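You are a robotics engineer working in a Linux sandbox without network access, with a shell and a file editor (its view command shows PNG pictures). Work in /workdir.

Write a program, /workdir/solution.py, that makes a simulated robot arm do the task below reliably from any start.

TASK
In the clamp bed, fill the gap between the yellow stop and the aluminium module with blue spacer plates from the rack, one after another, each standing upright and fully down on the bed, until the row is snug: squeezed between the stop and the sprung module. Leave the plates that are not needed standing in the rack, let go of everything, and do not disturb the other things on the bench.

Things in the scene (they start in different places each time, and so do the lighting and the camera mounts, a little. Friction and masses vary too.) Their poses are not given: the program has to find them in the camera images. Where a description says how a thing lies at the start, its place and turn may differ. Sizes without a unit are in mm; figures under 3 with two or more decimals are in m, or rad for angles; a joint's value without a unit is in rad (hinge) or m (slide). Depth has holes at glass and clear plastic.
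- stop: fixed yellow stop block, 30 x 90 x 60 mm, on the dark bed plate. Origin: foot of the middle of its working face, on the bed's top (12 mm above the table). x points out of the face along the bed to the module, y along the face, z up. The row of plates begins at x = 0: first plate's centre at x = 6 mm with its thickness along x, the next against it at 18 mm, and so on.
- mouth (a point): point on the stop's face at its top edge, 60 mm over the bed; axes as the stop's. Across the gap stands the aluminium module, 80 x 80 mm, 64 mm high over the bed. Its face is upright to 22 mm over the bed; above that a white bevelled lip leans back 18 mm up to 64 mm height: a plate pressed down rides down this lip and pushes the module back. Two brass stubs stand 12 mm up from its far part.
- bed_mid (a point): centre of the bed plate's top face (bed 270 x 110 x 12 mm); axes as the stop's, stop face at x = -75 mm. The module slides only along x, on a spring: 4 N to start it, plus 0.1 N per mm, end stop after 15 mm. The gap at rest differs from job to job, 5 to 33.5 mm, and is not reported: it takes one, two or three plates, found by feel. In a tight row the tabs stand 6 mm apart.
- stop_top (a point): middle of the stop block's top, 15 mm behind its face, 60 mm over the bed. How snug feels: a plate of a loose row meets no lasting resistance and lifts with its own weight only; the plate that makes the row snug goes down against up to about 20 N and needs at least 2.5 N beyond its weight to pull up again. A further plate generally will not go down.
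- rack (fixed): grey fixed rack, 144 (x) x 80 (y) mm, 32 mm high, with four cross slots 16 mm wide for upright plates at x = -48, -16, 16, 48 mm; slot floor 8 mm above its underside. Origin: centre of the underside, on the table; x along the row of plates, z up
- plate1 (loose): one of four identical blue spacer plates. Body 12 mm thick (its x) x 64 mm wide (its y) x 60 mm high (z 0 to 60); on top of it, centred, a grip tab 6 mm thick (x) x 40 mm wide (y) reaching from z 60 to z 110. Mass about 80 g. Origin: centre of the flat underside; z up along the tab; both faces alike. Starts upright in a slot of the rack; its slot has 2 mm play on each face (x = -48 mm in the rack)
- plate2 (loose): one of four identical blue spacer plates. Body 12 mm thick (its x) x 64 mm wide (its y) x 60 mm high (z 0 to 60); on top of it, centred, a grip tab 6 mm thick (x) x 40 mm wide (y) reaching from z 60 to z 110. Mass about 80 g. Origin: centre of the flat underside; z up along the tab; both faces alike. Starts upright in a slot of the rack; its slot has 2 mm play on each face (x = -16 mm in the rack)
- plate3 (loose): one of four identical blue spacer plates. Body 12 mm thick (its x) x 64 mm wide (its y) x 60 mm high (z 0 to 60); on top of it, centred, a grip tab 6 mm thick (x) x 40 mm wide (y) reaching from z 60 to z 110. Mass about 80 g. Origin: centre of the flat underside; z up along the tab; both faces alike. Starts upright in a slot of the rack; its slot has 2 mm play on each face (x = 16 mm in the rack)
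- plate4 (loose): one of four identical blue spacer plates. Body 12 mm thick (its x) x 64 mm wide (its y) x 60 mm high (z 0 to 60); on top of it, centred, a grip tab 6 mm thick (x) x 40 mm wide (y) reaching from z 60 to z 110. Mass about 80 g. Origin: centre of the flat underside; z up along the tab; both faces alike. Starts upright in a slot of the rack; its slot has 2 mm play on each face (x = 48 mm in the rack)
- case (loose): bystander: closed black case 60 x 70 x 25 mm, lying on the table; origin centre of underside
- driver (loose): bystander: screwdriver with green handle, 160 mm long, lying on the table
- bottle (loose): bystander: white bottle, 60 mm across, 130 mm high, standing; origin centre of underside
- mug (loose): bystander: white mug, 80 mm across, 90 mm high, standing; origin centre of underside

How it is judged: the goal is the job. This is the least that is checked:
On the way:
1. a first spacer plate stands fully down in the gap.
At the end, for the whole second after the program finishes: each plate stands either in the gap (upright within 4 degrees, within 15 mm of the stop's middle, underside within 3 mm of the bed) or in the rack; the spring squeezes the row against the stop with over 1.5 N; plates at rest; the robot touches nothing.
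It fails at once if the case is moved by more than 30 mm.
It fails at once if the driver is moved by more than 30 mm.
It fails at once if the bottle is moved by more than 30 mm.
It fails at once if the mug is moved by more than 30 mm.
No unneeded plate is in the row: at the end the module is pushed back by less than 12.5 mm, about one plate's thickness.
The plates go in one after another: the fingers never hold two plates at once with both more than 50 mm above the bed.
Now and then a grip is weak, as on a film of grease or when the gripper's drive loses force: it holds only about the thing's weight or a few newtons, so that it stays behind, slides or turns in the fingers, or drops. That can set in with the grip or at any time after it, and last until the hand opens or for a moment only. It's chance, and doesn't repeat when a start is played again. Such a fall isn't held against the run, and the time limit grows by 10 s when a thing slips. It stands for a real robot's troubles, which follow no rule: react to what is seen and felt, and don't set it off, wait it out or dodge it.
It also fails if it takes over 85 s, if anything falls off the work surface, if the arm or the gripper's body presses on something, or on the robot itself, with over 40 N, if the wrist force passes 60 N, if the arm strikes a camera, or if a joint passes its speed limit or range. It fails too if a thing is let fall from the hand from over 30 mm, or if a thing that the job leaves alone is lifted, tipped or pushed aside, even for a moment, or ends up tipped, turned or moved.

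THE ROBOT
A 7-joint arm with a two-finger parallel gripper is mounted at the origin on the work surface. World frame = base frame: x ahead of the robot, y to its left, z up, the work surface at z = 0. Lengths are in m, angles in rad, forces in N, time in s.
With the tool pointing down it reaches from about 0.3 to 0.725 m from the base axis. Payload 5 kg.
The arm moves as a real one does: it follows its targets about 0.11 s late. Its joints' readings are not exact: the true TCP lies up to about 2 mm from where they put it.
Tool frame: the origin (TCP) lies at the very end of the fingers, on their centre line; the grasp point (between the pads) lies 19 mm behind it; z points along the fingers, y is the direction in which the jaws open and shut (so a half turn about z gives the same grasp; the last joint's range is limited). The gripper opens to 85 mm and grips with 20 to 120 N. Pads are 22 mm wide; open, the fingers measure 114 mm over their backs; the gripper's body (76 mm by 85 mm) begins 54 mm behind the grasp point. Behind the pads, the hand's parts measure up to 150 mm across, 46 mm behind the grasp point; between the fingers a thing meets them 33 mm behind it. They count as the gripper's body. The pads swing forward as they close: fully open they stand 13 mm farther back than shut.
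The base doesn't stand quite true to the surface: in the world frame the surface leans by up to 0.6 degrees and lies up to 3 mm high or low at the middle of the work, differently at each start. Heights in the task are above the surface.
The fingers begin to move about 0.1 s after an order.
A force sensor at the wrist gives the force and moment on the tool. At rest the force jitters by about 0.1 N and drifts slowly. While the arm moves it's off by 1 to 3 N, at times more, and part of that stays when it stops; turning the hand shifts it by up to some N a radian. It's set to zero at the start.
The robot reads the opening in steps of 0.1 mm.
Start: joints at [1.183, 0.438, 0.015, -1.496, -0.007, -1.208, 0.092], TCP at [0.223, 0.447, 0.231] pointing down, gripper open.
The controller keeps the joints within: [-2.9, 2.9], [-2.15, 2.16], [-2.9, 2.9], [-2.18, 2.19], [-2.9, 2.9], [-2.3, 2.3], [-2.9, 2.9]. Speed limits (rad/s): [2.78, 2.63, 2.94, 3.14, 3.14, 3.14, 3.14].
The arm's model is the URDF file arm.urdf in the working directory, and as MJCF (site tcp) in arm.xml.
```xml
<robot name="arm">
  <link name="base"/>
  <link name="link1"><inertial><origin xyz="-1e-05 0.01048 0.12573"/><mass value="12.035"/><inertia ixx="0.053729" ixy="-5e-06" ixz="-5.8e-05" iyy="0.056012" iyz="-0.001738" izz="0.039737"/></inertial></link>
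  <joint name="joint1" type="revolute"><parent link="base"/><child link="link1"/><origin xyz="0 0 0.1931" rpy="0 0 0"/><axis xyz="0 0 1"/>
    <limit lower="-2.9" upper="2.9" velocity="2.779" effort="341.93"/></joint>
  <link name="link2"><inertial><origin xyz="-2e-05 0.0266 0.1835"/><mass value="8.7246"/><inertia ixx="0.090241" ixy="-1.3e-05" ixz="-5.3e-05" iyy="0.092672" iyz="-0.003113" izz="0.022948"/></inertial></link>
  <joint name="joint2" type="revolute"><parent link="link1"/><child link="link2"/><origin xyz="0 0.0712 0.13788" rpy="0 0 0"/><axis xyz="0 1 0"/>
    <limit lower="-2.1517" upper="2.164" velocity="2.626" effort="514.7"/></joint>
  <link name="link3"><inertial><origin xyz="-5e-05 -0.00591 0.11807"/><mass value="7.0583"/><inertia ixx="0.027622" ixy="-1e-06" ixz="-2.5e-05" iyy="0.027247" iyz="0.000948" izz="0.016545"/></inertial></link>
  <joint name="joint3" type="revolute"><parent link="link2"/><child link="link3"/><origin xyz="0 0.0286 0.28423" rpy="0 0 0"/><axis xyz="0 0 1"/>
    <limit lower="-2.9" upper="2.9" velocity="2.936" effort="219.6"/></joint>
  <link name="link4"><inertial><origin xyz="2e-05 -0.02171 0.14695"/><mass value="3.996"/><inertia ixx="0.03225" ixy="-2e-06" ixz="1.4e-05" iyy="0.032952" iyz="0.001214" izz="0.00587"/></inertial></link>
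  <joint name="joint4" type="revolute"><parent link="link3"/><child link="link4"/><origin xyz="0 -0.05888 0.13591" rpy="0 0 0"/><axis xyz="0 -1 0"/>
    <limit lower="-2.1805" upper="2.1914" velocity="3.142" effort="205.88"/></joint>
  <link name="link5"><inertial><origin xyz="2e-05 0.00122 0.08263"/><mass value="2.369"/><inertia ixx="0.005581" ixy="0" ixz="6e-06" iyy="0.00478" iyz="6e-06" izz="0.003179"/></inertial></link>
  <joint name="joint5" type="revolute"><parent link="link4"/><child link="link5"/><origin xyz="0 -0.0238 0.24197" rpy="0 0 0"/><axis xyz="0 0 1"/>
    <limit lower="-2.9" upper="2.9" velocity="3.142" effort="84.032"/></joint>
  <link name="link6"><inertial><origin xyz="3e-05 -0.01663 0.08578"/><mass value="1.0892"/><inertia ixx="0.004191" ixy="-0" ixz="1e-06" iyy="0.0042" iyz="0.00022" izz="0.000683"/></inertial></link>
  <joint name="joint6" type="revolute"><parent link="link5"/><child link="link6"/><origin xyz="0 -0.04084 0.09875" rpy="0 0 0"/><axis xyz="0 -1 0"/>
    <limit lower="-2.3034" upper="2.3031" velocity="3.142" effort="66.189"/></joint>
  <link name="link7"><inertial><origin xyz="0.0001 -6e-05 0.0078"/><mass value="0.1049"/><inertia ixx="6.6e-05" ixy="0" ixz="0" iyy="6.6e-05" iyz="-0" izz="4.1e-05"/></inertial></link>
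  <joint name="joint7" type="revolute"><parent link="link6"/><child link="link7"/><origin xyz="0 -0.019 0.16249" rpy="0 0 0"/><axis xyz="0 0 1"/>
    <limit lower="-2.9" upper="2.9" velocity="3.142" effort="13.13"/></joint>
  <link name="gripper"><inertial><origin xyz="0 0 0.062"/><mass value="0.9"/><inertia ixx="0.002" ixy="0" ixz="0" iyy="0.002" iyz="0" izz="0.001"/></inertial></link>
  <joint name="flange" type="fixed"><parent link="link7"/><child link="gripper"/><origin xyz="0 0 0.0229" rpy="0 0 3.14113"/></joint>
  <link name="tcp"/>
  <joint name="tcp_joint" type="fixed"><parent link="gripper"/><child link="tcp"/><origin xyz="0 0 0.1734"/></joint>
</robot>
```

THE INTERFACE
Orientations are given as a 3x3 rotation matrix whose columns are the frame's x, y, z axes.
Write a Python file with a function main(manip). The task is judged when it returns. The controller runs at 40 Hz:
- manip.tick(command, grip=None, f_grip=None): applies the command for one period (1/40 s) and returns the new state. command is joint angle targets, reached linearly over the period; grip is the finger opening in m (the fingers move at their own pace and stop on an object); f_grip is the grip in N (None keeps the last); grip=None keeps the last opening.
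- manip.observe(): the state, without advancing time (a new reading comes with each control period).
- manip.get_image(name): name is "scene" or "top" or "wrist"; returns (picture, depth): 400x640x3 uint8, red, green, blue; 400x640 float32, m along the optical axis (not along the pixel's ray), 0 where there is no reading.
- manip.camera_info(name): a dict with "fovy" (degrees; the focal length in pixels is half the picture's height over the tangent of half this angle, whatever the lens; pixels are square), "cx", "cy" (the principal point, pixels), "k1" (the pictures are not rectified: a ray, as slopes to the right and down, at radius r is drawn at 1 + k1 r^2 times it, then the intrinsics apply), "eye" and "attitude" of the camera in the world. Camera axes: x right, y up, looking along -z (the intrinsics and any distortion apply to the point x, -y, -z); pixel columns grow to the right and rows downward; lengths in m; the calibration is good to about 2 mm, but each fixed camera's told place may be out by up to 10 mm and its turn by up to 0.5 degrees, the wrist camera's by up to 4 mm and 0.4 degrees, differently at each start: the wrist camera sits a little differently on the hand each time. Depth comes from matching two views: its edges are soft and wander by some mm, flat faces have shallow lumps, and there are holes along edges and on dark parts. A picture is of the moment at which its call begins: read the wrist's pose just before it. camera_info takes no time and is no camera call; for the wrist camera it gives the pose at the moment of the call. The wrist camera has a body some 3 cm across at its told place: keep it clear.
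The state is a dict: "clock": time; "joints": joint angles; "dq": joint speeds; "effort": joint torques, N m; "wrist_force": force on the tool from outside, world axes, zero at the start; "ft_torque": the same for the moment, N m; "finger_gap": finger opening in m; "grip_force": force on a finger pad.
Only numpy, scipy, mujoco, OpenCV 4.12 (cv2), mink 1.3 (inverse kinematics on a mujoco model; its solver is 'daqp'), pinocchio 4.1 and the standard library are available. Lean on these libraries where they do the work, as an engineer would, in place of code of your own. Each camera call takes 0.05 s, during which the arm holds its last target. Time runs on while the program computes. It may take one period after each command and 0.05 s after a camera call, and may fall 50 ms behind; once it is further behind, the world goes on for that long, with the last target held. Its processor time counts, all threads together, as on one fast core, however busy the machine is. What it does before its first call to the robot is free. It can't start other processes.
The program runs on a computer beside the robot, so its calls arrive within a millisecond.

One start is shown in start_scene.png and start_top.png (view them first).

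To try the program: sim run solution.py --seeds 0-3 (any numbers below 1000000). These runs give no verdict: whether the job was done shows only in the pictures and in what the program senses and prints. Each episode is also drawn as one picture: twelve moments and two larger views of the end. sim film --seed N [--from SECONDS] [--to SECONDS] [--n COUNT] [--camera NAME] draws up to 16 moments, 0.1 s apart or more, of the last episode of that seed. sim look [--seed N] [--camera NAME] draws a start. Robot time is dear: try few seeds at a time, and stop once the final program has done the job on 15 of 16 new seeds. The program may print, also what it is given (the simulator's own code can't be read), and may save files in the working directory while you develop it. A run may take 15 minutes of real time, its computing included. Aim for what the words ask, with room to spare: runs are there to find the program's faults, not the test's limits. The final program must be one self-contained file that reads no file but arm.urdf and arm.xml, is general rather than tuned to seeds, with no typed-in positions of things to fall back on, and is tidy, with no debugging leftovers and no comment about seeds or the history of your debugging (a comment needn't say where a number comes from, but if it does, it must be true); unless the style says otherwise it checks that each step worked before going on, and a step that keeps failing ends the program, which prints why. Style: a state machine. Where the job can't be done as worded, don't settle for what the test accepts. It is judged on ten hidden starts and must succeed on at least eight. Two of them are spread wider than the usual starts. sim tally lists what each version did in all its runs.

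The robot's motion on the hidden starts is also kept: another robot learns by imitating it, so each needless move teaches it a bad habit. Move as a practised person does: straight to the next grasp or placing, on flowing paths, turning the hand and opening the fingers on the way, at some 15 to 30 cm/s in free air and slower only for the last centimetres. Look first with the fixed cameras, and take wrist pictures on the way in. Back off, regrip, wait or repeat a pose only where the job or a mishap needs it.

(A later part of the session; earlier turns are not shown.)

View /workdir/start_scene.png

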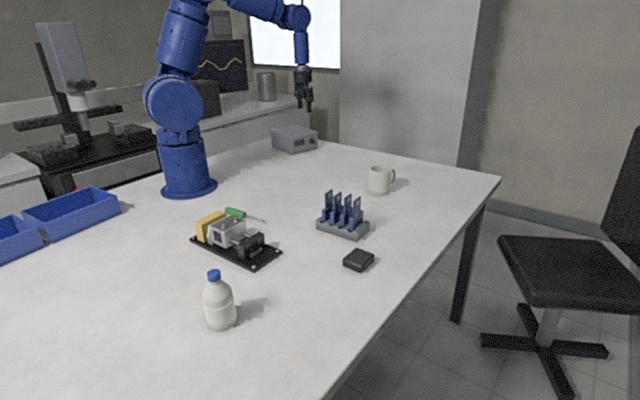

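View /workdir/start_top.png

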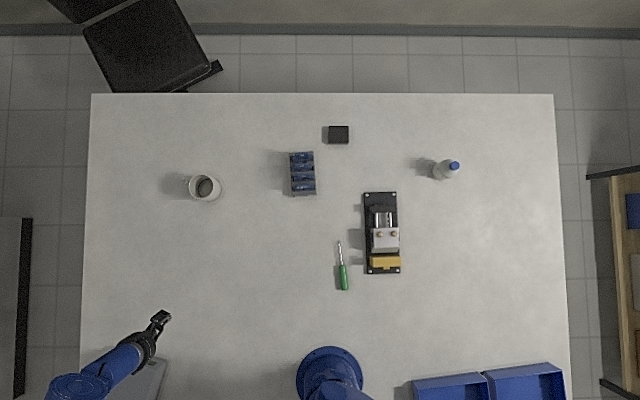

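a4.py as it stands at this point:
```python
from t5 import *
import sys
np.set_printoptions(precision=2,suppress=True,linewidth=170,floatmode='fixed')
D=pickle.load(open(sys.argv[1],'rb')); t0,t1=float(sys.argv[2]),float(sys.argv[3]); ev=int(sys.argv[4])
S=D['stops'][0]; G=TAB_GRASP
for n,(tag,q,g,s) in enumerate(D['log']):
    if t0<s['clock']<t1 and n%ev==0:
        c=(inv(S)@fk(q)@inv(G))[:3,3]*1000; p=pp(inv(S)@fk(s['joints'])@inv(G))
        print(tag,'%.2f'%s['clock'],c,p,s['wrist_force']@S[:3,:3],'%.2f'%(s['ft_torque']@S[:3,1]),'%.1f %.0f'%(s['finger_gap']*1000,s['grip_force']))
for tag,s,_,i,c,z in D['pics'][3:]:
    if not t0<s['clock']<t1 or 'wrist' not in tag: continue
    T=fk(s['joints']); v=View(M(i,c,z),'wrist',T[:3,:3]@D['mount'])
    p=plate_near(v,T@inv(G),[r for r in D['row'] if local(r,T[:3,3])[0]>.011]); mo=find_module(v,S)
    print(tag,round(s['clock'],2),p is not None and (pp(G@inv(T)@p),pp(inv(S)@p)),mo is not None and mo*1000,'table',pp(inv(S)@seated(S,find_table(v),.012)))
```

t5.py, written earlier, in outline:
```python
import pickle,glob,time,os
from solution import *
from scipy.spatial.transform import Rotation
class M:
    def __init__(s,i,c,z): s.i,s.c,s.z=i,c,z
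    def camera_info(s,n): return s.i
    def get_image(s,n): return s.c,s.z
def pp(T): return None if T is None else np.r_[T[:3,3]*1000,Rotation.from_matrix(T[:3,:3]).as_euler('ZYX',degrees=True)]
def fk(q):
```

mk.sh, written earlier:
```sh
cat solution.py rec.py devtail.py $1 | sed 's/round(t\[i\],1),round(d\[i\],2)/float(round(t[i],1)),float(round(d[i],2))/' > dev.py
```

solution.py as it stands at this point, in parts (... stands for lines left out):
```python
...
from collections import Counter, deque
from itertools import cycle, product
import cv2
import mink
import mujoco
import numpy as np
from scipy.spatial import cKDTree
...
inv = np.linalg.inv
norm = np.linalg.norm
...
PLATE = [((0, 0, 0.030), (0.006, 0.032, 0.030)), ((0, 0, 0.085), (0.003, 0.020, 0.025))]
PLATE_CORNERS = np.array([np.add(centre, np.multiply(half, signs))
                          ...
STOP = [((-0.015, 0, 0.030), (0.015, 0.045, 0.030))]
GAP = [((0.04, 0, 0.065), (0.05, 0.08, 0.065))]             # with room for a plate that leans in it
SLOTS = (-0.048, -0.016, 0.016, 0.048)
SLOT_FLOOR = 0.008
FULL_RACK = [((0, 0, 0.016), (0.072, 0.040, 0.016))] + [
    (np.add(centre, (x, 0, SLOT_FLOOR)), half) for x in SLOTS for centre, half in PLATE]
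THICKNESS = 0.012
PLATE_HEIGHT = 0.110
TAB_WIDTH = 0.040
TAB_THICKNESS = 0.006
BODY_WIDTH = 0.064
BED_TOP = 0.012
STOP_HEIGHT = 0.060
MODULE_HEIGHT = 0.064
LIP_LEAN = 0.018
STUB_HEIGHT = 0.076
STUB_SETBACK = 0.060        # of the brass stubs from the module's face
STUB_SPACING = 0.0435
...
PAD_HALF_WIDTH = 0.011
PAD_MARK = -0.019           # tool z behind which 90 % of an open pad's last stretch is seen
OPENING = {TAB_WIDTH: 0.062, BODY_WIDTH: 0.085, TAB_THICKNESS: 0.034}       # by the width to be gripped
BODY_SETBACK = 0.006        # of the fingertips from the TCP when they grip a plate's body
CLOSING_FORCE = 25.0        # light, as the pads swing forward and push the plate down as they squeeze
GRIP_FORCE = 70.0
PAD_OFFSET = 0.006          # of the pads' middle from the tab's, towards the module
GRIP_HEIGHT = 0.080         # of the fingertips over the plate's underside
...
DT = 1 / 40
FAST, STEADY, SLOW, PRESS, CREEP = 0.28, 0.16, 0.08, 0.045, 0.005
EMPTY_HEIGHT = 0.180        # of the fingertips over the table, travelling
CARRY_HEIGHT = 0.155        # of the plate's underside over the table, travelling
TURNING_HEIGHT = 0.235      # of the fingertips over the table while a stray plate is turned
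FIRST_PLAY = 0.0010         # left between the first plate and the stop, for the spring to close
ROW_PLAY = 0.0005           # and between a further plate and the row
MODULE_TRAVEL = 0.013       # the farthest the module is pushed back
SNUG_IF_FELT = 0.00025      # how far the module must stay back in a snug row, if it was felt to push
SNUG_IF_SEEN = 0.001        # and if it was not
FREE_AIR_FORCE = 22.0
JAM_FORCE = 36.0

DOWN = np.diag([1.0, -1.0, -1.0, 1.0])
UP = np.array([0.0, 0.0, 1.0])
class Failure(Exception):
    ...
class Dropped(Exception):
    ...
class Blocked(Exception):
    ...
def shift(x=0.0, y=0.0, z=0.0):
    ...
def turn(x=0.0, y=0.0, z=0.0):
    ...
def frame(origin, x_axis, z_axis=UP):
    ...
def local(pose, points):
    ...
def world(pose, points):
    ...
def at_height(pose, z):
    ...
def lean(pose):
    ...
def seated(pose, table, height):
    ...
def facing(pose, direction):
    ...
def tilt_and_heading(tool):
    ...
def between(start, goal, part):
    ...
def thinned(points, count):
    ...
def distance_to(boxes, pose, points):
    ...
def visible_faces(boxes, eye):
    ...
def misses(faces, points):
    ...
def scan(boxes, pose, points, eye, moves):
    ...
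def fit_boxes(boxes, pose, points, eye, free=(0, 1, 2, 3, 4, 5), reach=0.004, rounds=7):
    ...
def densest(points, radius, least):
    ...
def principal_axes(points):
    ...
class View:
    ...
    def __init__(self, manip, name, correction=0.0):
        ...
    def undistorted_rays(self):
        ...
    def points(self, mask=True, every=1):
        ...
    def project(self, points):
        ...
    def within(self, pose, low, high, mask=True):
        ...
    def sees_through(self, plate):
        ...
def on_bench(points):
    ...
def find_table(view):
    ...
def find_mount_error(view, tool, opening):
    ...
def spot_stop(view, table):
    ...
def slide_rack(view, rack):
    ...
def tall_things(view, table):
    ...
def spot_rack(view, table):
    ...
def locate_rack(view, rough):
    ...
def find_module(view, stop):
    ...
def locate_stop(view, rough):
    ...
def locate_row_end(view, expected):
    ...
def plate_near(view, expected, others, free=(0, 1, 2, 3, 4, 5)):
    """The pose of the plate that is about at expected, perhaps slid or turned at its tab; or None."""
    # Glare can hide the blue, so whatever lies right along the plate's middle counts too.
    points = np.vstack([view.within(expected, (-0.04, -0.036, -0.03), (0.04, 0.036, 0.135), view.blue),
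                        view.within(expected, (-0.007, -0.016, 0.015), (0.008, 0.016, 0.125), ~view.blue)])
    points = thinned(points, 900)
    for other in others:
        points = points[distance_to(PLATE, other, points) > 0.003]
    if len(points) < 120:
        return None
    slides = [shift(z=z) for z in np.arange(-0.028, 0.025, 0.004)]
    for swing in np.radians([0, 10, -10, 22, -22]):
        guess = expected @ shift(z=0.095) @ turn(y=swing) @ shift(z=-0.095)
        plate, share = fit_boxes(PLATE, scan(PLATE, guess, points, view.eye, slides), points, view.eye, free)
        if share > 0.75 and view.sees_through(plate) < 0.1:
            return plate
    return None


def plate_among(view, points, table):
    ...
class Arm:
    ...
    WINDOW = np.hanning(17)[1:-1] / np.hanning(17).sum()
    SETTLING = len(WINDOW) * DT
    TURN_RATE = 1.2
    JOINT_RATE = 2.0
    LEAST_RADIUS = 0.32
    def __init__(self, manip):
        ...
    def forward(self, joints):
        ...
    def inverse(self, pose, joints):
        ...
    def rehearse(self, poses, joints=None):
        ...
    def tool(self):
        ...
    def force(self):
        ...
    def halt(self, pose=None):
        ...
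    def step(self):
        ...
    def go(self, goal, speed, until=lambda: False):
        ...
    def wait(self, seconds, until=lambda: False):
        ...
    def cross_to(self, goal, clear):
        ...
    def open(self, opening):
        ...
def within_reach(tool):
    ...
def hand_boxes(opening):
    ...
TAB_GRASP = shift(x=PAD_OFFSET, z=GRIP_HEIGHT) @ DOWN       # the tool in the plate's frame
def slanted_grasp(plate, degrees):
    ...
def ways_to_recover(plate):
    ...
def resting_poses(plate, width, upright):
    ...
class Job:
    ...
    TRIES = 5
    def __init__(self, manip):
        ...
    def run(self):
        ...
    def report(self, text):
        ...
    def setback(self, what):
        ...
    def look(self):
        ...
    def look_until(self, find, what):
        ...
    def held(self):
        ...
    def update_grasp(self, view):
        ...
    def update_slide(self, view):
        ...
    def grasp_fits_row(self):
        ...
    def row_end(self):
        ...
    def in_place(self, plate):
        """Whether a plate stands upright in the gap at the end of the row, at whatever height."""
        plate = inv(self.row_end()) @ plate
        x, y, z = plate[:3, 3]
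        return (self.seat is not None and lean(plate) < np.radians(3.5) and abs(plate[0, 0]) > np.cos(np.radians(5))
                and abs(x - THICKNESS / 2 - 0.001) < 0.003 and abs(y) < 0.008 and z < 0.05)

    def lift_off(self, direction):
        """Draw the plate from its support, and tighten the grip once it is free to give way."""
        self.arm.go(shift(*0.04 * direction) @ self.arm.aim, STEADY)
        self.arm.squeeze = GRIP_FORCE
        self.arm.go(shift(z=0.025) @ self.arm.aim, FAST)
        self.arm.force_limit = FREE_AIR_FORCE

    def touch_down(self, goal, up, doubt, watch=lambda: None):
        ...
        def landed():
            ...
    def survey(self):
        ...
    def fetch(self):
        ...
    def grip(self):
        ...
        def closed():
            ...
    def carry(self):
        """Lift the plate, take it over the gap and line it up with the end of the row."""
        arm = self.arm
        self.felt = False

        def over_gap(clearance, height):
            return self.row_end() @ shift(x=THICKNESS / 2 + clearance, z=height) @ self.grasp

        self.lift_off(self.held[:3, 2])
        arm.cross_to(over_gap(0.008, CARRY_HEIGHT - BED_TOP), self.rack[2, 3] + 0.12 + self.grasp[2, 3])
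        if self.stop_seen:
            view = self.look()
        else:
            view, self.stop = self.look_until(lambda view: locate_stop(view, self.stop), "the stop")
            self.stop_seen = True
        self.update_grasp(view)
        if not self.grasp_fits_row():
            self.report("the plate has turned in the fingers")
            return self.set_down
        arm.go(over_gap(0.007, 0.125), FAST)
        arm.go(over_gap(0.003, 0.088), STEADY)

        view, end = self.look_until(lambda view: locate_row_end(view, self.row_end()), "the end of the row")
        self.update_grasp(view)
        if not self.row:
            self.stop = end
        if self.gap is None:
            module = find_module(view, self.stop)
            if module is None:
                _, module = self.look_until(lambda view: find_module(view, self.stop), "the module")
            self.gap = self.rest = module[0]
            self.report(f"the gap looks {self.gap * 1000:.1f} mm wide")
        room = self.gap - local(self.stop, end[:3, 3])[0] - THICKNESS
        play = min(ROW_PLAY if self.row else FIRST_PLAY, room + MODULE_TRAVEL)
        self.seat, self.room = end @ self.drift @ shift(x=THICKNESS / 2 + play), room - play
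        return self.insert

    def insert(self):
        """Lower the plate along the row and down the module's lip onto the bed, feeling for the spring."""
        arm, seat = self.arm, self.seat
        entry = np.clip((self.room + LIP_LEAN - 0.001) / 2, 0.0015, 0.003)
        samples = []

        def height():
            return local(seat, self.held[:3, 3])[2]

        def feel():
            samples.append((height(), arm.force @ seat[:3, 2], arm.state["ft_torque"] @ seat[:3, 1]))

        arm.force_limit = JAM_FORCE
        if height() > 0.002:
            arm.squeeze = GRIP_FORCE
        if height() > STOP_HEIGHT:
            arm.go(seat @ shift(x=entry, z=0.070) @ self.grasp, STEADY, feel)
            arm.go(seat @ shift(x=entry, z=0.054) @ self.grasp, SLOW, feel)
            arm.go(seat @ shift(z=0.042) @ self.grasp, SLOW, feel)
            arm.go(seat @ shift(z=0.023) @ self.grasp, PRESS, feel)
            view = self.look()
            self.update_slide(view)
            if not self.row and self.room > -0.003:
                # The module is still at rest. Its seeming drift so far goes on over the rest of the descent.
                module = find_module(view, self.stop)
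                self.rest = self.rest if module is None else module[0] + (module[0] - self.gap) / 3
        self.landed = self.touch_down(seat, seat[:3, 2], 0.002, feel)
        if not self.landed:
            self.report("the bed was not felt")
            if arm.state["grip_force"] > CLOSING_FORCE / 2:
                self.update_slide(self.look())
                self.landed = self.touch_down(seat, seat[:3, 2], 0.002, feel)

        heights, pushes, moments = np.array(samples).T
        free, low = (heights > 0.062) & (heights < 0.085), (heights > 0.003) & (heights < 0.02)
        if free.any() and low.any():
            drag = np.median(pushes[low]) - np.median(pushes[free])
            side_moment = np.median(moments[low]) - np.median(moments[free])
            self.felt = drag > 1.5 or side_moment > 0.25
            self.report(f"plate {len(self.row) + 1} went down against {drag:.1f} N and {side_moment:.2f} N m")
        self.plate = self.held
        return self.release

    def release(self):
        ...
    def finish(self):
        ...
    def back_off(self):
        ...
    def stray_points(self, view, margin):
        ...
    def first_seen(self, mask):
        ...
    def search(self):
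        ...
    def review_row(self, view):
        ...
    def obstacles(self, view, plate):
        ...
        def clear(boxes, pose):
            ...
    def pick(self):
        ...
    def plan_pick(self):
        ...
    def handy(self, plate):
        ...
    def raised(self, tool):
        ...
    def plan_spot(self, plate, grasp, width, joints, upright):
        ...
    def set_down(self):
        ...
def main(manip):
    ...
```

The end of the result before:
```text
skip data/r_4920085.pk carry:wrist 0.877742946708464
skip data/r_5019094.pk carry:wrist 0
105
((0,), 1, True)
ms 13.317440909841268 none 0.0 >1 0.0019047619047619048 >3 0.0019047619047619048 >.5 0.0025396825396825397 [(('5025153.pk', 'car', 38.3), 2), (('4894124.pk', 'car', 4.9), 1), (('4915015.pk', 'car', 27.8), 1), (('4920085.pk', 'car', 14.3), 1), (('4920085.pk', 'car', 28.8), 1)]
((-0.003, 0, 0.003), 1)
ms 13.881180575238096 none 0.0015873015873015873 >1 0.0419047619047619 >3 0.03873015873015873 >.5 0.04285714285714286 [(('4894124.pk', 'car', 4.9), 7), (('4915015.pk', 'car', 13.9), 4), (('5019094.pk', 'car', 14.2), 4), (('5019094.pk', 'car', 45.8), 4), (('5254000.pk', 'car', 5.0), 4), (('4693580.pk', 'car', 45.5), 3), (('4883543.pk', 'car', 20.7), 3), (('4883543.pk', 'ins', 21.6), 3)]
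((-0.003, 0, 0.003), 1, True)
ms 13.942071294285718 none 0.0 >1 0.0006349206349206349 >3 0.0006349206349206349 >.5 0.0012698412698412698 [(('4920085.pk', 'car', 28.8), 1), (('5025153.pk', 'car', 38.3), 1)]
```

```bash
cd /workdir && python - <<'E'
s=open('solution.py').read()
def rep(a,b):
    global s
    assert s.count(a)==1,a
    s=s.replace(a,b)
rep("""    slides = [shift(z=z) for z in np.arange(-0.028, 0.025, 0.004)]
""","""    slides = [shift(x=x, z=z) for x in (-0.003, 0, 0.003) for z in np.arange(-0.028, 0.025, 0.004)]
""")
rep("""        plate, share = fit_boxes(PLATE, scan(PLATE, guess, points, view.eye, slides)""","""        # The faces are lined up first, or the tab's could pass for the body's at another height.
        guess, _ = fit_boxes(PLATE, guess, points, view.eye, free, rounds=3)
        plate, share = fit_boxes(PLATE, scan(PLATE, guess, points, view.eye, slides)""")
rep("""        if self.gap is None:
            module = find_module(view, self.stop)
            if module is None:
                _, module = self.look_until(lambda view: find_module(view, self.stop), "the module")
            self.gap = self.rest = module[0]
            self.report(f"the gap looks {self.gap * 1000:.1f} mm wide")
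""","""        module = find_module(view, self.stop)
        if self.gap is None:
            if module is None:
                _, module = self.look_until(lambda view: find_module(view, self.stop), "the module")
            self.gap = self.rest = module[0]
            self.report(f"the gap looks {self.gap * 1000:.1f} mm wide")
        elif module is not None:
            self.drift[0, 3] = self.rest - module[0]
""")
rep("""        if height() > 0.002:
            arm.squeeze = GRIP_FORCE
        if height() > STOP_HEIGHT:
""","""        if height() > STOP_HEIGHT:
            arm.squeeze = GRIP_FORCE
""")
rep("""            if not self.row and self.room > -0.003:
                # The module is still at rest. Its seeming drift so far goes on over the rest of the descent.
                module = find_module(view, self.stop)
                self.rest = self.rest if module is None else module[0] + (module[0] - self.gap) / 3
""","""            if not self.row and self.room > -0.003 and (module := find_module(view, self.stop)) is not None:
                # The module is still at rest. Its seeming drift so far goes on over the rest of the descent.
                rest = module[0] + (module[0] - self.gap) / 3
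                seat, self.rest = seat @ shift(x=rest - self.rest), rest
""")
open('solution.py','w').write(s)
E
sh mk.sh; sim run dev.py --seeds 102,103
```

```text
seed 102: ran (18.25 s)
  peaks (forces smoothed over 0.04 s; joint_speed as a share of its limit): {'wrist_N': 29.32, 'joint_speed': 0.25}
  printed:
      6.2 s  the gap looks 12.2 mm wide
      8.4 s  plate 1 went down against 2.7 N and -0.04 N m
      8.6 s  plate 1 stands 0.0 mm over the bed; the module is 0.13 mm back
     15.8 s  plate 2 went down against 4.1 N and 0.04 N m
     16.0 s  plate 2 stands 0.0 mm over the bed; the module is 11.85 mm back
     16.9 s  done: the row of 2 is snug
    stalls []
    {'fetch': 4.2, 'grip': 7.9, 'carry': 9.3, 'insert': 15.2, 'release': 32.2, 'finish': 2.1}
    data/r_4920716.pk
    [(110, 11.2, 0.5), (62, 10.4, -1.2), (20, 6.9, 0.8), (110, 24.7, 1.2), (62, 22.4, -1.2), (20, 20.4, -0.7)]
seed 103: ran (17.47 s)
  peaks (forces smoothed over 0.04 s; joint_speed as a share of its limit): {'wrist_N': 28.7, 'joint_speed': 0.21}
  printed:
      5.2 s  the gap looks 17.7 mm wide
      7.5 s  plate 1 went down against 1.9 N and -0.83 N m
      7.7 s  plate 1 stands -0.0 mm over the bed; the module is -0.08 mm back
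     15.0 s  plate 2 went down against 2.6 N and 0.88 N m
     15.2 s  plate 2 stands -0.1 mm over the bed; the module is 6.40 mm back
     16.2 s  done: the row of 2 is snug
    stalls []
    {'fetch': 4.5, 'grip': 7.5, 'carry': 10.6, 'insert': 12.7, 'release': 30.9, 'finish': 3.1}
    data/r_4951334.pk
    [(110, 14.2, 0.3), (62, 11.4, 1.2), (20, 6.7, -1.3), (110, 25.3, -0.2), (62, 23.6, 0.2), (20, 20.9, -0.3)]
seed 102 drawn, picture: /workdir/pics/film_48_102.png
seed 103 drawn, picture: /workdir/pics/film_48_103.png
2 run
```

```bash
cd /workdir && python a4.py data/r_4951334.pk 5.9 7.8 4; python a4.py data/r_4951334.pk 12 15.4 4
```

```text
insert 5.97 [ 6.79 -0.03 36.50] [ 7.93  0.83 42.27  0.36 -0.24 -0.04] [-0.67  0.27 -0.56] 0.01 38.3 71
insert 6.08 [ 6.77 -0.03 32.01] [ 7.56  1.03 37.08  0.36 -0.24 -0.04] [-0.34 -0.53 -0.81] 0.02 38.3 71
insert 6.22 [ 6.78 -0.03 27.54] [ 7.02  0.67 31.13  0.24 -0.21 -0.03] [-0.41 -0.05 -0.14] -0.02 38.3 71
insert 6.33 [ 6.85 -0.03 23.06] [ 7.07 -0.44 28.04  0.15 -0.29 -0.08] [ 0.52 -0.50 -0.65] -0.11 38.3 71
insert 6.42 [ 7.04 -0.03 18.59] [ 6.81 -1.07 23.84  0.04 -0.32 -0.10] [2.10 0.03 0.12] -0.53 38.3 71
insert 6.53 [ 7.29 -0.03 14.11] [ 6.69 -1.32 19.16 -0.00 -0.31 -0.10] [3.66 0.03 1.14] -0.79 38.3 71
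insert 6.62 [ 7.56 -0.03  9.64] [ 6.72 -1.40 14.52 -0.05 -0.29 -0.09] [ 3.44 -0.74  0.83] -0.97 38.3 71
insert 6.72 [ 7.80 -0.03  5.38] [ 6.88 -1.21  9.91  0.00 -0.26 -0.08] [ 3.77 -0.87  1.10] -0.83 38.3 71
insert 6.83 [ 7.96 -0.03  2.42] [ 7.13 -0.24  5.37  0.08 -0.19 -0.01] [ 1.03 -0.63 -0.12] -0.45 38.3 71
insert 6.92 [ 8.01 -0.03  1.21] [ 7.16  0.40  2.01  0.14 -0.15  0.05] [ 1.77 -0.49 -0.77] -0.37 38.3 71
insert 7.03 [ 8.01 -0.03  0.68] [ 7.25  0.34  0.70  0.16 -0.15  0.04] [ 1.12 -0.34 -0.55] -0.22 38.3 71
insert 7.12 [ 8.01 -0.03  0.18] [ 7.45  0.13  0.53  0.17 -0.17  0.01] [-0.24 -0.15 -0.52] -0.00 38.3 71
insert 7.22 [ 8.01 -0.03 -0.32] [ 7.70 -0.13  0.39  0.16 -0.22 -0.02] [ 0.14 -0.29 -0.83] 0.00 38.3 71
insert 7.33 [ 8.01 -0.03 -0.82] [ 7.88 -0.45  0.26  0.14 -0.27 -0.04] [ 0.13 -0.37 -0.65] -0.00 38.3 71
insert 7.42 [ 8.01 -0.03 -1.32] [ 7.88 -0.38 -0.48  0.10 -0.26 -0.02] [ 0.04  0.04 -0.57] 0.00 38.3 71
release 7.53 [ 8.01 -0.03 -1.44] [ 7.84 -0.81 -0.81  0.13 -0.24 -0.07] [ 0.21  0.40 22.92] 0.03 38.3 73
release 7.62 [ 8.01 -0.03 -1.44] [ 7.54 -0.57 -1.16  0.13 -0.21 -0.04] [-0.25 -0.09 -0.39] 0.01 47.9 0
fetch 7.78 [ 8.01 -0.03 -0.81] [ 7.14 -0.35 -1.63  0.13 -0.15 -0.01] [ 0.06 -0.38 -0.27] 0.01 61.9 0
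insert:wrist 6.1 (array([ 0.26, -0.63,  0.19, -0.26,  0.26, -0.09]), array([ 7.89,  0.36, 36.14,  0.10,  0.01, -0.14])) [18.67  1.21] table [ 0.00  0.00 -0.54 -0.00 -0.00  0.05]
release:wrist 7.65 (array([ 0.54, -0.64,  0.61, -0.20,  0.25,  0.13]), array([ 8.00, -1.18, -0.63, -0.07,  0.06,  0.10])) [18.90  1.14] table [ 0.00  0.00 -0.61 -0.00 -0.01  0.05]
carry 12.07 [ 92.11 133.00 143.04] [104.28 163.63 142.75  -2.72   0.32  -0.03] [ 0.18 -1.37 -2.01] -0.01 38.3 71
carry 12.18 [ 79.94 107.67 143.01] [ 91.96 137.80 142.90  -2.31   0.31   0.00] [-0.25  0.47 -1.85] -0.00 38.3 71
carry 12.28 [ 67.78  82.33 142.98] [ 79.46 111.82 143.05  -1.94   0.30   0.03] [ 0.99  1.01 -0.66] 0.01 38.3 71
carry 12.38 [ 55.61  57.00 142.95] [ 66.83  85.80 143.22  -1.59   0.29   0.06] [0.42 0.57 0.12] -0.00 38.3 71
carry 12.53 [ 43.52  31.84 142.76] [ 48.53  50.36 143.08  -1.44   0.27   0.13] [ 0.57 -0.73 -1.56] 0.05 38.3 71
carry 12.62 [ 33.23  11.02 138.64] [ 40.06  34.97 142.95  -0.77   0.21   0.21] [ 0.70  0.39 -1.93] -0.01 38.3 71
carry 12.72 [ 27.54   1.34 125.91] [ 32.32  16.02 142.09  -0.34  -0.12   0.05] [-0.33  0.19 -0.63] 0.10 38.3 71
insert 12.88 [ 25.25  -0.01 108.73] [ 27.16  -0.57 126.81  -0.28  -0.56  -0.22] [-2.14  0.03 -1.04] 0.08 38.3 71
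insert 12.97 [23.92 -0.03 92.40] [ 25.43  -0.33 112.54  -0.03  -0.42  -0.15] [-0.71 -0.47 -0.95] 0.02 38.3 71
insert 13.07 [23.62 -0.07 77.62] [24.30  0.20 96.73  0.07 -0.37 -0.14] [-0.09 -0.42 -2.88] 0.01 38.3 71
insert 13.18 [23.85 -0.11 66.08] [23.34  0.62 81.76  0.07 -0.30 -0.11] [-0.66  0.89 -1.41] 0.01 38.3 71
insert 13.28 [23.72 -0.12 57.35] [23.41  0.46 69.55  0.06 -0.28 -0.12] [ 0.42 -0.64 -0.58] 0.01 38.3 71
insert 13.38 [22.76 -0.11 49.42] [23.59  0.19 59.57  0.04 -0.30 -0.11] [ 1.41  0.65 -0.13] 0.01 38.3 71
insert 13.47 [21.52 -0.10 42.38] [23.28  0.66 50.61  0.01 -0.34 -0.01] [ 0.39 -0.15 -1.04] -0.02 38.3 71
insert 13.57 [20.98 -0.10 36.95] [21.72  1.17 42.94 -0.07 -0.31  0.10] [-2.55 -0.56 -0.49] 0.44 38.3 71
insert 13.68 [20.93 -0.10 32.40] [20.23  0.35 37.41 -0.10 -0.24  0.06] [-3.04 -0.79  4.29] 0.60 38.3 71
insert 13.82 [20.93 -0.10 27.93] [20.50 -0.32 31.26 -0.08 -0.27 -0.00] [-3.06 -0.95  3.38] 0.75 38.3 71
insert 13.93 [20.93 -0.10 23.47] [20.94 -0.34 28.17 -0.07 -0.31 -0.02] [-4.26 -0.58  2.89] 1.01 38.3 71
insert 14.03 [20.93 -0.10 19.03] [20.99 -0.37 24.01 -0.10 -0.32 -0.03] [-4.87 -0.15  2.70] 1.00 38.3 71
insert 14.12 [20.93 -0.10 14.61] [20.88 -0.26 19.22 -0.08 -0.30 -0.02] [-3.61 -0.94  0.45] 0.91 38.3 71
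insert 14.22 [20.93 -0.10 10.19] [20.79  0.01 14.41 -0.07 -0.28  0.02] [-3.84  0.23  0.84] 0.88 38.3 71
insert 14.32 [20.93 -0.10  5.86] [20.81  0.17  9.88 -0.07 -0.27  0.03] [-3.65  0.29  2.03] 0.90 38.3 71
insert 14.43 [20.93 -0.10  2.51] [20.82  0.21  5.66 -0.12 -0.28  0.04] [-4.03 -0.78  1.05] 0.91 38.3 71
insert 14.53 [20.93 -0.10  0.94] [20.55  0.05  2.29 -0.09 -0.24  0.02] [-3.28 -0.88  1.38] 0.77 38.3 71
insert 14.62 [20.93 -0.10  0.35] [20.62  0.06  0.59 -0.07 -0.24  0.02] [-3.27 -1.15  1.47] 0.82 38.3 71
insert 14.72 [20.93 -0.10 -0.15] [20.79  0.01  0.23 -0.07 -0.27  0.01] [-3.74 -0.04  1.46] 0.93 38.3 71
insert 14.82 [20.93 -0.10 -0.65] [20.92 -0.04  0.05 -0.07 -0.30  0.00] [-4.18 -0.04  1.16] 1.01 38.3 71
insert 14.93 [20.93 -0.10 -1.15] [21.06 -0.12 -0.11 -0.08 -0.33 -0.01] [-4.16  0.14  1.11] 1.08 38.3 71
release 15.03 [20.93 -0.10 -1.52] [21.07 -0.11 -0.60 -0.12 -0.32 -0.01] [-4.60  4.23 22.83] 1.25 38.3 73
release 15.12 [20.93 -0.10 -1.52] [21.04 -0.05 -0.91 -0.13 -0.31  0.00] [-1.24  0.62 -2.08] 0.08 40.8 0
finish 15.28 [20.93 -0.10 -1.50] [21.92 -0.57 -1.47 -0.13 -0.41 -0.06] [-0.56 -0.17 -0.27] 0.03 61.5 0
finish 15.38 [20.93 -0.10  0.16] [21.87 -0.54 -1.57 -0.13 -0.40 -0.05] [-0.36 -0.20 -0.30] 0.01 61.9 0
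carry:wrist 12.43 (array([-0.02,  0.48,  0.02, -0.14,  0.23,  0.37]), array([ 60.40,  73.26, 143.27,  -1.57,   0.52,   0.43])) [18.26  1.56] table [ 0.00 -0.00  0.05  0.00  0.01  0.01]
carry:wrist 12.78 (array([-0.14,  0.42,  0.04, -0.41,  0.29,  0.24]), array([ 31.38,   7.00, 139.55,  -0.74,  -0.27,   0.04])) [17.93  0.98] table [ 0.00  0.00 -0.17 -0.00 -0.00  0.03]
insert:wrist 13.72 (array([-1.23,  1.22,  0.05, -0.06,  0.97,  0.96]), array([19.12,  1.07, 35.25, -0.16,  0.70,  0.97])) [19.80  1.01] table [ 0.00  0.00 -0.47 -0.00 -0.01  0.05]
release:wrist 15.2 (array([-3.45,  0.81,  0.53,  1.19,  0.83,  0.23]), array([18.64,  0.15, -0.64,  1.06,  0.39,  0.15])) [25.30  1.27] table [ 0.00  0.00 -0.55 -0.00 -0.01  0.05]
```

```bash
cd /workdir && sim run solution.py --seeds 104-107
```

```text
seed 104: ran (48.18 s, 0.23 s of it while the program computed)
  peaks (forces smoothed over 0.04 s; joint_speed as a share of its limit): {'wrist_N': 31.51, 'joint_speed': 0.28}
  printed:
      5.5 s  the gap looks 28.3 mm wide
      7.8 s  plate 1 went down against 0.4 N and -0.00 N m
      8.0 s  plate 1 stands -0.2 mm over the bed; the module is -0.10 mm back
     14.7 s  plate 2 went down against 0.5 N and -0.05 N m
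     14.9 s  plate 2 stands -0.3 mm over the bed; the module is 0.20 mm back
     21.5 s  plate 3 went down against 1.3 N and 1.17 N m
     21.7 s  the plate does not stand in the row
     22.6 s  the plate leans by 0 degrees; gripping it across 40 mm
     27.4 s  plate 3 went down against 2.7 N and 1.33 N m
     27.6 s  the plate does not stand in the row
     28.4 s  the plate leans by 1 degrees; gripping it across 40 mm
     33.2 s  plate 3 went down against 3.6 N and 0.48 N m
     33.4 s  the plate does not stand in the row
     34.3 s  the plate leans by 0 degrees; gripping it across 40 mm
     39.1 s  plate 3 went down against 3.5 N and 1.32 N m
     39.3 s  the plate does not stand in the row
     40.1 s  the plate leans by 0 degrees; gripping it across 40 mm
     43.3 s  the hand was blocked
     46.6 s  plate 3 went down against 1.9 N and 1.24 N m
     46.8 s  the plate does not stand in the row
    stopped: the plate does not stand in the row, 5 times
seed 105: ran (20.15 s)
  peaks (forces smoothed over 0.04 s; joint_speed as a share of its limit): {'wrist_N': 25.49, 'joint_speed': 0.27}
  printed:
      6.8 s  the gap looks 12.8 mm wide
      9.0 s  plate 1 went down against 0.4 N and 0.27 N m
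      9.2 s  plate 1 stands 0.4 mm over the bed; the module is -0.16 mm back
     17.7 s  plate 2 went down against 3.8 N and 0.96 N m
     17.9 s  plate 2 stands 0.2 mm over the bed; the module is 11.00 mm back
     18.9 s  done: the row of 2 is snug
seed 106: ran (9.87 s)
  peaks (forces smoothed over 0.04 s; joint_speed as a share of its limit): {'wrist_N': 32.78, 'joint_speed': 0.22}
  printed:
      5.2 s  the gap looks 7.0 mm wide
      7.4 s  plate 1 went down against 3.1 N and 0.21 N m
      7.6 s  plate 1 stands 0.0 mm over the bed; the module is 6.25 mm back
      8.6 s  done: the row of 1 is snug
seed 107: ran (24.25 s)
  peaks (forces smoothed over 0.04 s; joint_speed as a share of its limit): {'wrist_N': 23.03, 'joint_speed': 0.26}
  printed:
      5.5 s  the gap looks 28.5 mm wide
      7.8 s  plate 1 went down against 0.6 N and -0.00 N m
      8.0 s  plate 1 stands -0.1 mm over the bed; the module is -0.02 mm back
     14.7 s  plate 2 went down against -0.0 N and -0.04 N m
     14.8 s  plate 2 stands -0.0 mm over the bed; the module is 0.16 mm back
     21.8 s  plate 3 went down against 3.6 N and 0.85 N m
     22.0 s  plate 3 stands 0.0 mm over the bed; the module is 7.80 mm back
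     22.9 s  done: the row of 3 is snug
seed 104 drawn, picture: /workdir/pics/film_52_104.png
seed 105 drawn, picture: /workdir/pics/film_52_105.png
seed 106 drawn, picture: /workdir/pics/film_52_106.png
seed 107 drawn, picture: /workdir/pics/film_52_107.png
4 run
```

View /workdir/pics/film_52_104.png

```bash
cd /workdir && cat > h.py <<'E'
def HOOK(job,m):
    ip=job.in_place
    def f(p):
        r=ip(p); print('in_place',r,np.round(local(job.stop,p[:3,3])*1000,1),round(np.degrees(lean(inv(job.stop)@p)),1),[np.round(local(job.stop,q[:3,3])*1000,1).tolist() for q in job.row]); return r
    job.in_place=f
    sb=job.setback
    def g(w):
        sb(w)
        if 'stand' in w: raise Failure('x')
    job.setback=g
E
sh mk.sh h.py; sim run dev.py --seeds 104
```

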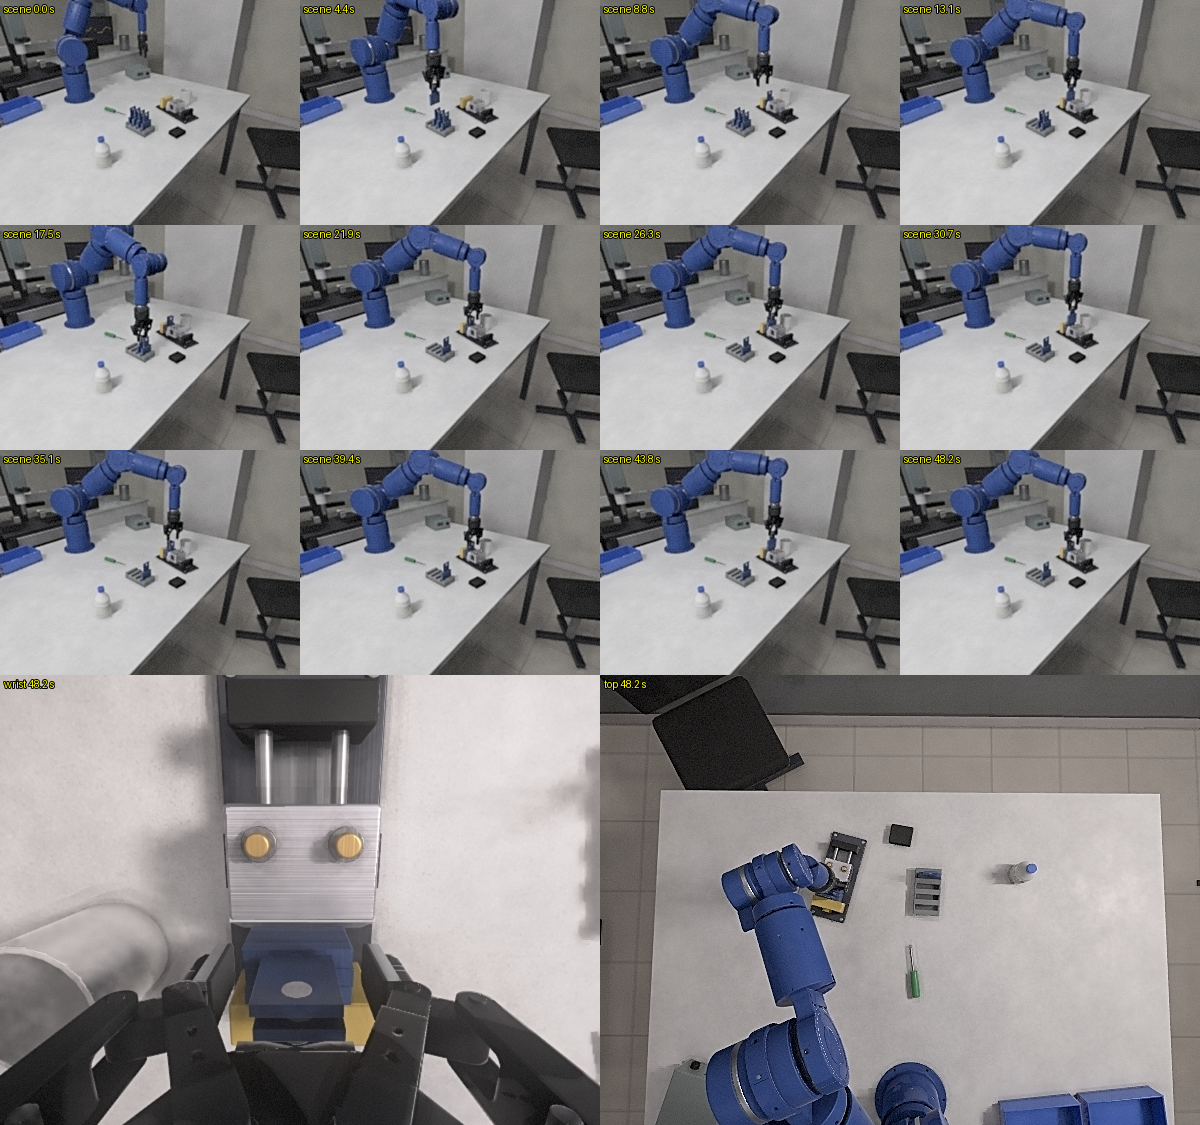

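```text
seed 104: ran (23.2 s)
  peaks (forces smoothed over 0.04 s; joint_speed as a share of its limit): {'wrist_N': 18.51, 'joint_speed': 0.24}
  printed:
    in_place False [  70.4 -286.9    1.9] 0.3 []
      5.5 s  the gap looks 28.4 mm wide
      7.8 s  plate 1 went down against 0.5 N and -0.00 N m
    in_place True [ 7.5 -0.6 -0.2] 0.3 []
      8.0 s  plate 1 stands -0.1 mm over the bed; the module is -0.08 mm back
    in_place False [  85.2 -282.3   -5.1] 0.1 [[7.5, -0.6, -0.2]]
     14.7 s  plate 2 went down against 0.7 N and -0.02 N m
    in_place True [21.  -0.2 -0.3] 0.7 [[7.5, -0.6, -0.2]]
     14.9 s  plate 2 stands -0.2 mm over the bed; the module is 0.20 mm back
    in_place False [ 116.6 -276.3   -5.1] 0.1 [[7.5, -0.6, -0.2], [21.0, -0.2, -0.3]]
     21.6 s  plate 3 went down against 1.4 N and 1.22 N m
    in_place False [30.3  1.7 -0.2] 0.5 [[7.5, -0.6, -0.2], [21.0, -0.2, -0.3]]
     21.9 s  the plate does not stand in the row
    stopped: x
    stalls []
    {'fetch': 4.7, 'grip': 13.5, 'carry': 11.1, 'insert': 9.2, 'release': 21.1}
    data/r_5193745.pk
    [(110, 10.0, 4.9), (62, 10.7, 0.6), (20, 7.8, -0.4), (110, 25.3, 1.8), (62, 25.2, -1.0), (20, 20.0, 1.4), (110, 38.2, 1.9), (62, 38.4, -1.0), (20, 33.3, 1.6)]
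seed 104 drawn, picture: /workdir/pics/film_53_104.png
1 run
```

```bash
cd /workdir && python - <<'E'
s=open('solution.py').read()
a=s[s.index('        """Whether a plate stands upright in the gap at the end'):s.index('    def lift_off')]
b='''        """Whether a plate stands upright at the end of the row, which may have closed up; at whatever height."""
        end = self.row_end()
        slack = max(0.0, local(self.stop, end[:3, 3])[0] - len(self.row) * THICKNESS)
        plate = inv(end) @ plate
        x, y, z = plate[:3, 3]
        return (self.seat is not None and lean(plate) < np.radians(3.5) and abs(plate[0, 0]) > np.cos(np.radians(5))
                and -slack - 0.003 < x - THICKNESS / 2 < 0.0045 and abs(y) < 0.008 and z < 0.05)

'''
open('solution.py','w').write(s.replace(a,b))
E
sim run solution.py --seeds 104,108-110
```

```text
seed 104: ran (23.97 s)
  peaks (forces smoothed over 0.04 s; joint_speed as a share of its limit): {'wrist_N': 19.28, 'joint_speed': 0.24}
  printed:
      5.5 s  the gap looks 28.3 mm wide
      7.8 s  plate 1 went down against 0.4 N and -0.00 N m
      8.0 s  plate 1 stands -0.2 mm over the bed; the module is -0.10 mm back
     14.7 s  plate 2 went down against 0.7 N and -0.04 N m
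     14.8 s  plate 2 stands -0.2 mm over the bed; the module is 0.21 mm back
     21.5 s  plate 3 went down against 1.8 N and 0.82 N m
     21.7 s  plate 3 stands 0.0 mm over the bed; the module is 7.54 mm back
     22.7 s  done: the row of 3 is snug
seed 108: ran (19.22 s)
  peaks (forces smoothed over 0.04 s; joint_speed as a share of its limit): {'wrist_N': 20.23, 'joint_speed': 0.29}
  printed:
      6.8 s  the gap looks 23.0 mm wide
      8.8 s  plate 1 went down against -0.5 N and -0.00 N m
      9.0 s  plate 1 stands 0.4 mm over the bed; the module is -0.10 mm back
     16.8 s  plate 2 went down against 3.3 N and 0.81 N m
     16.9 s  plate 2 stands 0.5 mm over the bed; the module is 1.52 mm back
     17.9 s  done: the row of 2 is snug
seed 109: ran (24.95 s)
  peaks (forces smoothed over 0.04 s; joint_speed as a share of its limit): {'wrist_N': 19.85, 'joint_speed': 0.21}
  printed:
      5.5 s  the gap looks 33.9 mm wide
      7.8 s  plate 1 went down against 1.0 N and -0.00 N m
      8.0 s  plate 1 stands 0.2 mm over the bed; the module is 0.02 mm back
     15.1 s  plate 2 went down against 0.2 N and -0.03 N m
     15.3 s  plate 2 stands 0.2 mm over the bed; the module is 0.18 mm back
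     22.5 s  plate 3 went down against 1.1 N and 1.13 N m
     22.7 s  plate 3 stands 0.5 mm over the bed; the module is 2.58 mm back
     23.6 s  done: the row of 3 is snug
seed 110: ran (15.42 s)
  peaks (forces smoothed over 0.04 s; joint_speed as a share of its limit): {'wrist_N': 30.55, 'joint_speed': 0.3}
  printed:
      4.8 s  the gap looks 18.4 mm wide
      6.8 s  plate 1 went down against 0.6 N and -0.01 N m
      7.0 s  plate 1 stands 0.4 mm over the bed; the module is 0.35 mm back
     12.9 s  plate 2 went down against 3.0 N and 0.48 N m
     13.2 s  plate 2 stands 0.4 mm over the bed; the module is 6.39 mm back
     14.1 s  done: the row of 2 is snug
seed 104 drawn, picture: /workdir/pics/film_57_104.png
seed 108 drawn, picture: /workdir/pics/film_57_108.png
seed 109 drawn, picture: /workdir/pics/film_57_109.png
seed 110 drawn, picture: /workdir/pics/film_57_110.png
4 run
```

```bash
cd /workdir && cat > t12.py <<'E'
from t5 import *
def fm(view,stop,mode):
    mask=view.yellow
    tops = view.within(stop, (0.045, -0.055, STUB_HEIGHT - 0.003), (0.125, 0.055, STUB_HEIGHT + 0.004), mask if mode<3 else ~view.blue)
    tops = local(stop, tops)
    if len(tops)<60: return np.nan
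    if mode in(1,4): tops=tops[tops[:,2]>np.median(tops[:,2])-.0007]
    if mode==2:
        return np.mean(np.percentile(tops[:,0],[10,90]))*1000-60
    left = tops[:, 1] > tops[:, 1].mean()
    return (tops[left,0].mean()+tops[~left,0].mean())/2*1000-60
for f in sorted(glob.glob('data/r_*.pk'))+['data/s6.pk']:
    D=pickle.load(open(f,'rb'))
    if D.get('mount') is None: continue
    S=D['stops'][0]; print(f)
    for tag,s,_,i,c,z in D['pics']:
        if tag not in('insert:wrist','release:wrist'): continue
        T=fk(s['joints']); v=View(M(i,c,z),'wrist',T[:3,:3]@D['mount'])
        print('  ',tag[:3],local(S,v.eye)*1000,np.array([fm(v,S,k) for k in range(5)]))
E
python t12.py
```

```text
data/r_4693580.pk
   ins [ 77.77  -1.66 258.8 ] [19.43 19.46 19.48 19.53 19.57]
   rel [ 77.08  -1.87 222.09] [20.02 20.05 20.06 20.1  20.08]
   ins [ 92.74  -2.38 257.62] [19.68 19.63 19.63 19.7  19.65]
   rel [ 93.77  -2.22 221.61] [25.6  25.53 25.64 25.63 25.55]
data/r_4883543.pk
   ins [ 75.51   0.28 262.46] [21.47 21.42 21.49 21.46 21.38]
   rel [ 75.51  -0.14 226.82] [21.75 21.78 21.77 21.83 21.82]
   ins [ 90.34  -0.99 260.73] [21.68 21.69 21.77 21.66 21.65]
   rel [ 90.29  -0.32 224.78] [25.2  25.24 25.24 25.28 25.3 ]
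data/r_4894124.pk
   ins [ 79.02  -2.63 259.17] [6.69 6.66 6.65 6.58 6.63]
   rel [ 78.69  -2.3  221.83] [13.23 13.17 13.26 13.14 13.1 ]
data/r_4915015.pk
   ins [ 75.96  -0.11 260.71] [34.15 34.13 34.13 33.98 34.  ]
   rel [ 76.25   0.35 223.52] [34.21 34.12 34.2  34.13 34.02]
   ins [ 87.43   2.38 259.1 ] [34.16 34.05 34.06 34.04 33.94]
   rel [ 87.43   2.35 221.98] [34.26 34.3  34.28 34.13 34.2 ]
   ins [ 99.86   1.55 259.67] [34.06 34.16 34.04 33.83 34.01]
   rel [100.5    1.65 223.39] [36.82 36.74 36.77 36.68 36.65]
data/r_4920085.pk
   ins [ 83.45   0.89 262.21] [24.32 24.33 24.26 24.33 24.34]
   rel [ 83.56   0.48 226.23] [24.46 24.41 24.47 24.52 24.45]
   ins [ 91.33   1.1  259.01] [24.34 24.3  24.28 24.37 24.31]
   rel [ 91.19   0.98 222.88] [24.66 24.69 24.76 24.69 24.69]
   ins [103.12  -0.16 258.59] [30.8  30.69 30.64 30.76 30.71]
   rel [102.98  -1.13 222.17] [36.62 36.64 36.66 36.64 36.65]
data/r_4920716.pk
   ins [ 76.87  -2.96 263.25] [12.83 12.8  12.9  12.71 12.74]
   rel [ 76.82   0.27 226.45] [13.16 13.13 13.17 13.12 13.13]
   ins [ 89.67  -2.26 263.31] [18.99 18.98 18.97 18.97 18.96]
   rel [ 88.78  -0.43 225.52] [25.01 24.92 25.1  24.97 24.91]
data/r_4944903.pk
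   ins [ 76.98   0.79 257.43] [9.05 8.94 8.99 8.89 8.87]
   rel [ 76.49   0.61 220.4 ] [13.18 13.18 13.21 13.11 13.16]
data/r_4951334.pk
   ins [ 79.78   3.33 259.21] [18.67 18.61 18.59 18.48 18.48]
   rel [ 79.83   1.45 221.96] [18.9  18.75 18.82 18.59 18.55]
   ins [ 92.45   1.36 258.5 ] [19.8  19.59 19.76 19.47 19.42]
   rel [ 93.52   1.14 222.36] [25.3  25.28 25.28 25.13 25.17]
data/r_5019094.pk
   ins [ 84.53   1.89 256.63] [31.97 32.07 32.   32.18 32.15]
   rel [ 84.94   1.22 219.83] [32.05 32.02 32.1  32.2  32.12]
   rel [ 80.09  -0.63 219.84] [31.93 31.94 32.   32.12 32.09]
   ins [ 90.06   0.38 256.83] [32.11 32.19 32.25 32.25 32.26]
   rel [ 90.32   0.51 220.77] [32.16 32.19 32.21 32.25 32.24]
   ins [105.56   0.19 255.86] [32.3  32.29 32.23 32.29 32.29]
   rel [105.47   1.07 219.87] [36.58 36.6  36.66 36.57 36.59]
data/r_5025153.pk
   ins [ 79.34   2.21 257.78] [18.06 18.03 17.86 17.79 17.79]
   rel [ 79.26   1.71 221.66] [18.06 18.05 18.06 17.91 18.01]
   ins [ 92.33   2.86 258.18] [18.66 18.74 18.6  18.43 18.47]
   rel [ 93.53   2.32 221.92] [24.64 24.63 24.48 24.4  24.42]
data/r_5174556.pk
   ins [ 78.21  -2.55 259.78] [19.48 19.42 19.45 19.46 19.49]
   rel [ 78.67  -0.96 224.22] [19.74 19.74 19.8  19.79 19.76]
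   ins [ 91.1   -3.67 258.55] [19.63 19.59 19.55 19.58 19.6 ]
   ins [ 91.37  -3.32 220.02] [25.13 25.08 25.15 25.08 25.03]
   rel [ 91.18  -3.39 216.08] [25.2  25.16 25.2  25.15 25.12]
data/r_5193745.pk
   ins [ 78.98  -2.04 260.04] [28.65 28.61 28.66 28.68 28.63]
   rel [ 79.59  -2.15 223.02] [28.65 28.62 28.66 28.66 28.57]
   ins [ 92.91  -3.13 259.66] [28.75 28.77 28.62 28.79 28.82]
   rel [ 92.57  -1.93 222.18] [28.85 28.77 28.78 28.84 28.78]
   ins [106.55  -2.28 259.03] [32.21 32.12 32.09 32.22 32.11]
   rel [107.01  -0.66 222.15] [36.38 36.45 36.51 36.34 36.41]
data/r_5254000.pk
   ins [ 77.62   1.37 258.  ] [8.99 8.95 9.   9.02 8.95]
   rel [ 78.09   1.47 221.69] [12.92 13.04 12.86 13.04 13.12]
```

```bash
cd /workdir && sed -i 's/^SNUG_IF_FELT = 0.00025 /SNUG_IF_FELT = 0.00035 /' solution.py && grep -n SNUG_IF solution.py && sim run solution.py --seeds 111-114
```

```text
68:SNUG_IF_FELT = 0.00035      # how far the module must stay back in a snug row, if it was felt to push
69:SNUG_IF_SEEN = 0.001        # and if it was not
962:        if fills_gap and pushed > (SNUG_IF_FELT if self.felt else SNUG_IF_SEEN):
seed 111: ran (10.3 s)
  peaks (forces smoothed over 0.04 s; joint_speed as a share of its limit): {'wrist_N': 28.12, 'joint_speed': 0.25}
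  printed:
      5.6 s  the gap looks 10.9 mm wide
      7.8 s  plate 1 went down against 2.3 N and 0.41 N m
      8.0 s  plate 1 stands 0.2 mm over the bed; the module is 1.30 mm back
      9.0 s  done: the row of 1 is snug
seed 112: ran (25.65 s)
  peaks (forces smoothed over 0.04 s; joint_speed as a share of its limit): {'wrist_N': 24.23, 'joint_speed': 0.27}
  printed:
      6.2 s  the gap looks 25.3 mm wide
      8.1 s  plate 1 went down against -0.0 N and -0.00 N m
      8.3 s  plate 1 stands 0.3 mm over the bed; the module is -0.22 mm back
     15.7 s  plate 2 went down against 1.8 N and 1.06 N m
     15.8 s  plate 2 stands 0.1 mm over the bed; the module is -0.03 mm back
     23.2 s  plate 3 went down against 3.3 N and 0.54 N m
     23.4 s  plate 3 stands 0.3 mm over the bed; the module is 10.54 mm back
     24.4 s  done: the row of 3 is snug
seed 113: ran (23.15 s)
  peaks (forces smoothed over 0.04 s; joint_speed as a share of its limit): {'wrist_N': 25.97, 'joint_speed': 0.26}
  printed:
      5.4 s  the gap looks 25.9 mm wide
      7.3 s  plate 1 went down against -1.0 N and -0.00 N m
      7.5 s  plate 1 stands 0.6 mm over the bed; the module is -0.11 mm back
     13.9 s  plate 2 went down against 0.6 N and -0.00 N m
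     14.2 s  plate 2 stands 0.6 mm over the bed; the module is 0.02 mm back
     20.7 s  plate 3 went down against 3.5 N and 0.53 N m
     20.9 s  plate 3 stands 0.4 mm over the bed; the module is 10.82 mm back
     21.9 s  done: the row of 3 is snug
seed 114: ran (9.37 s)
  peaks (forces smoothed over 0.04 s; joint_speed as a share of its limit): {'wrist_N': 16.93, 'joint_speed': 0.25}
  printed:
      4.5 s  the gap looks 8.6 mm wide
      6.9 s  plate 1 went down against 3.6 N and 0.18 N m
      7.1 s  plate 1 stands -0.4 mm over the bed; the module is 3.74 mm back
      8.1 s  done: the row of 1 is snug
seed 111 drawn, picture: /workdir/pics/film_61_111.png
seed 112 drawn, picture: /workdir/pics/film_61_112.png
seed 113 drawn, picture: /workdir/pics/film_61_113.png
seed 114 drawn, picture: /workdir/pics/film_61_114.png
4 run
```

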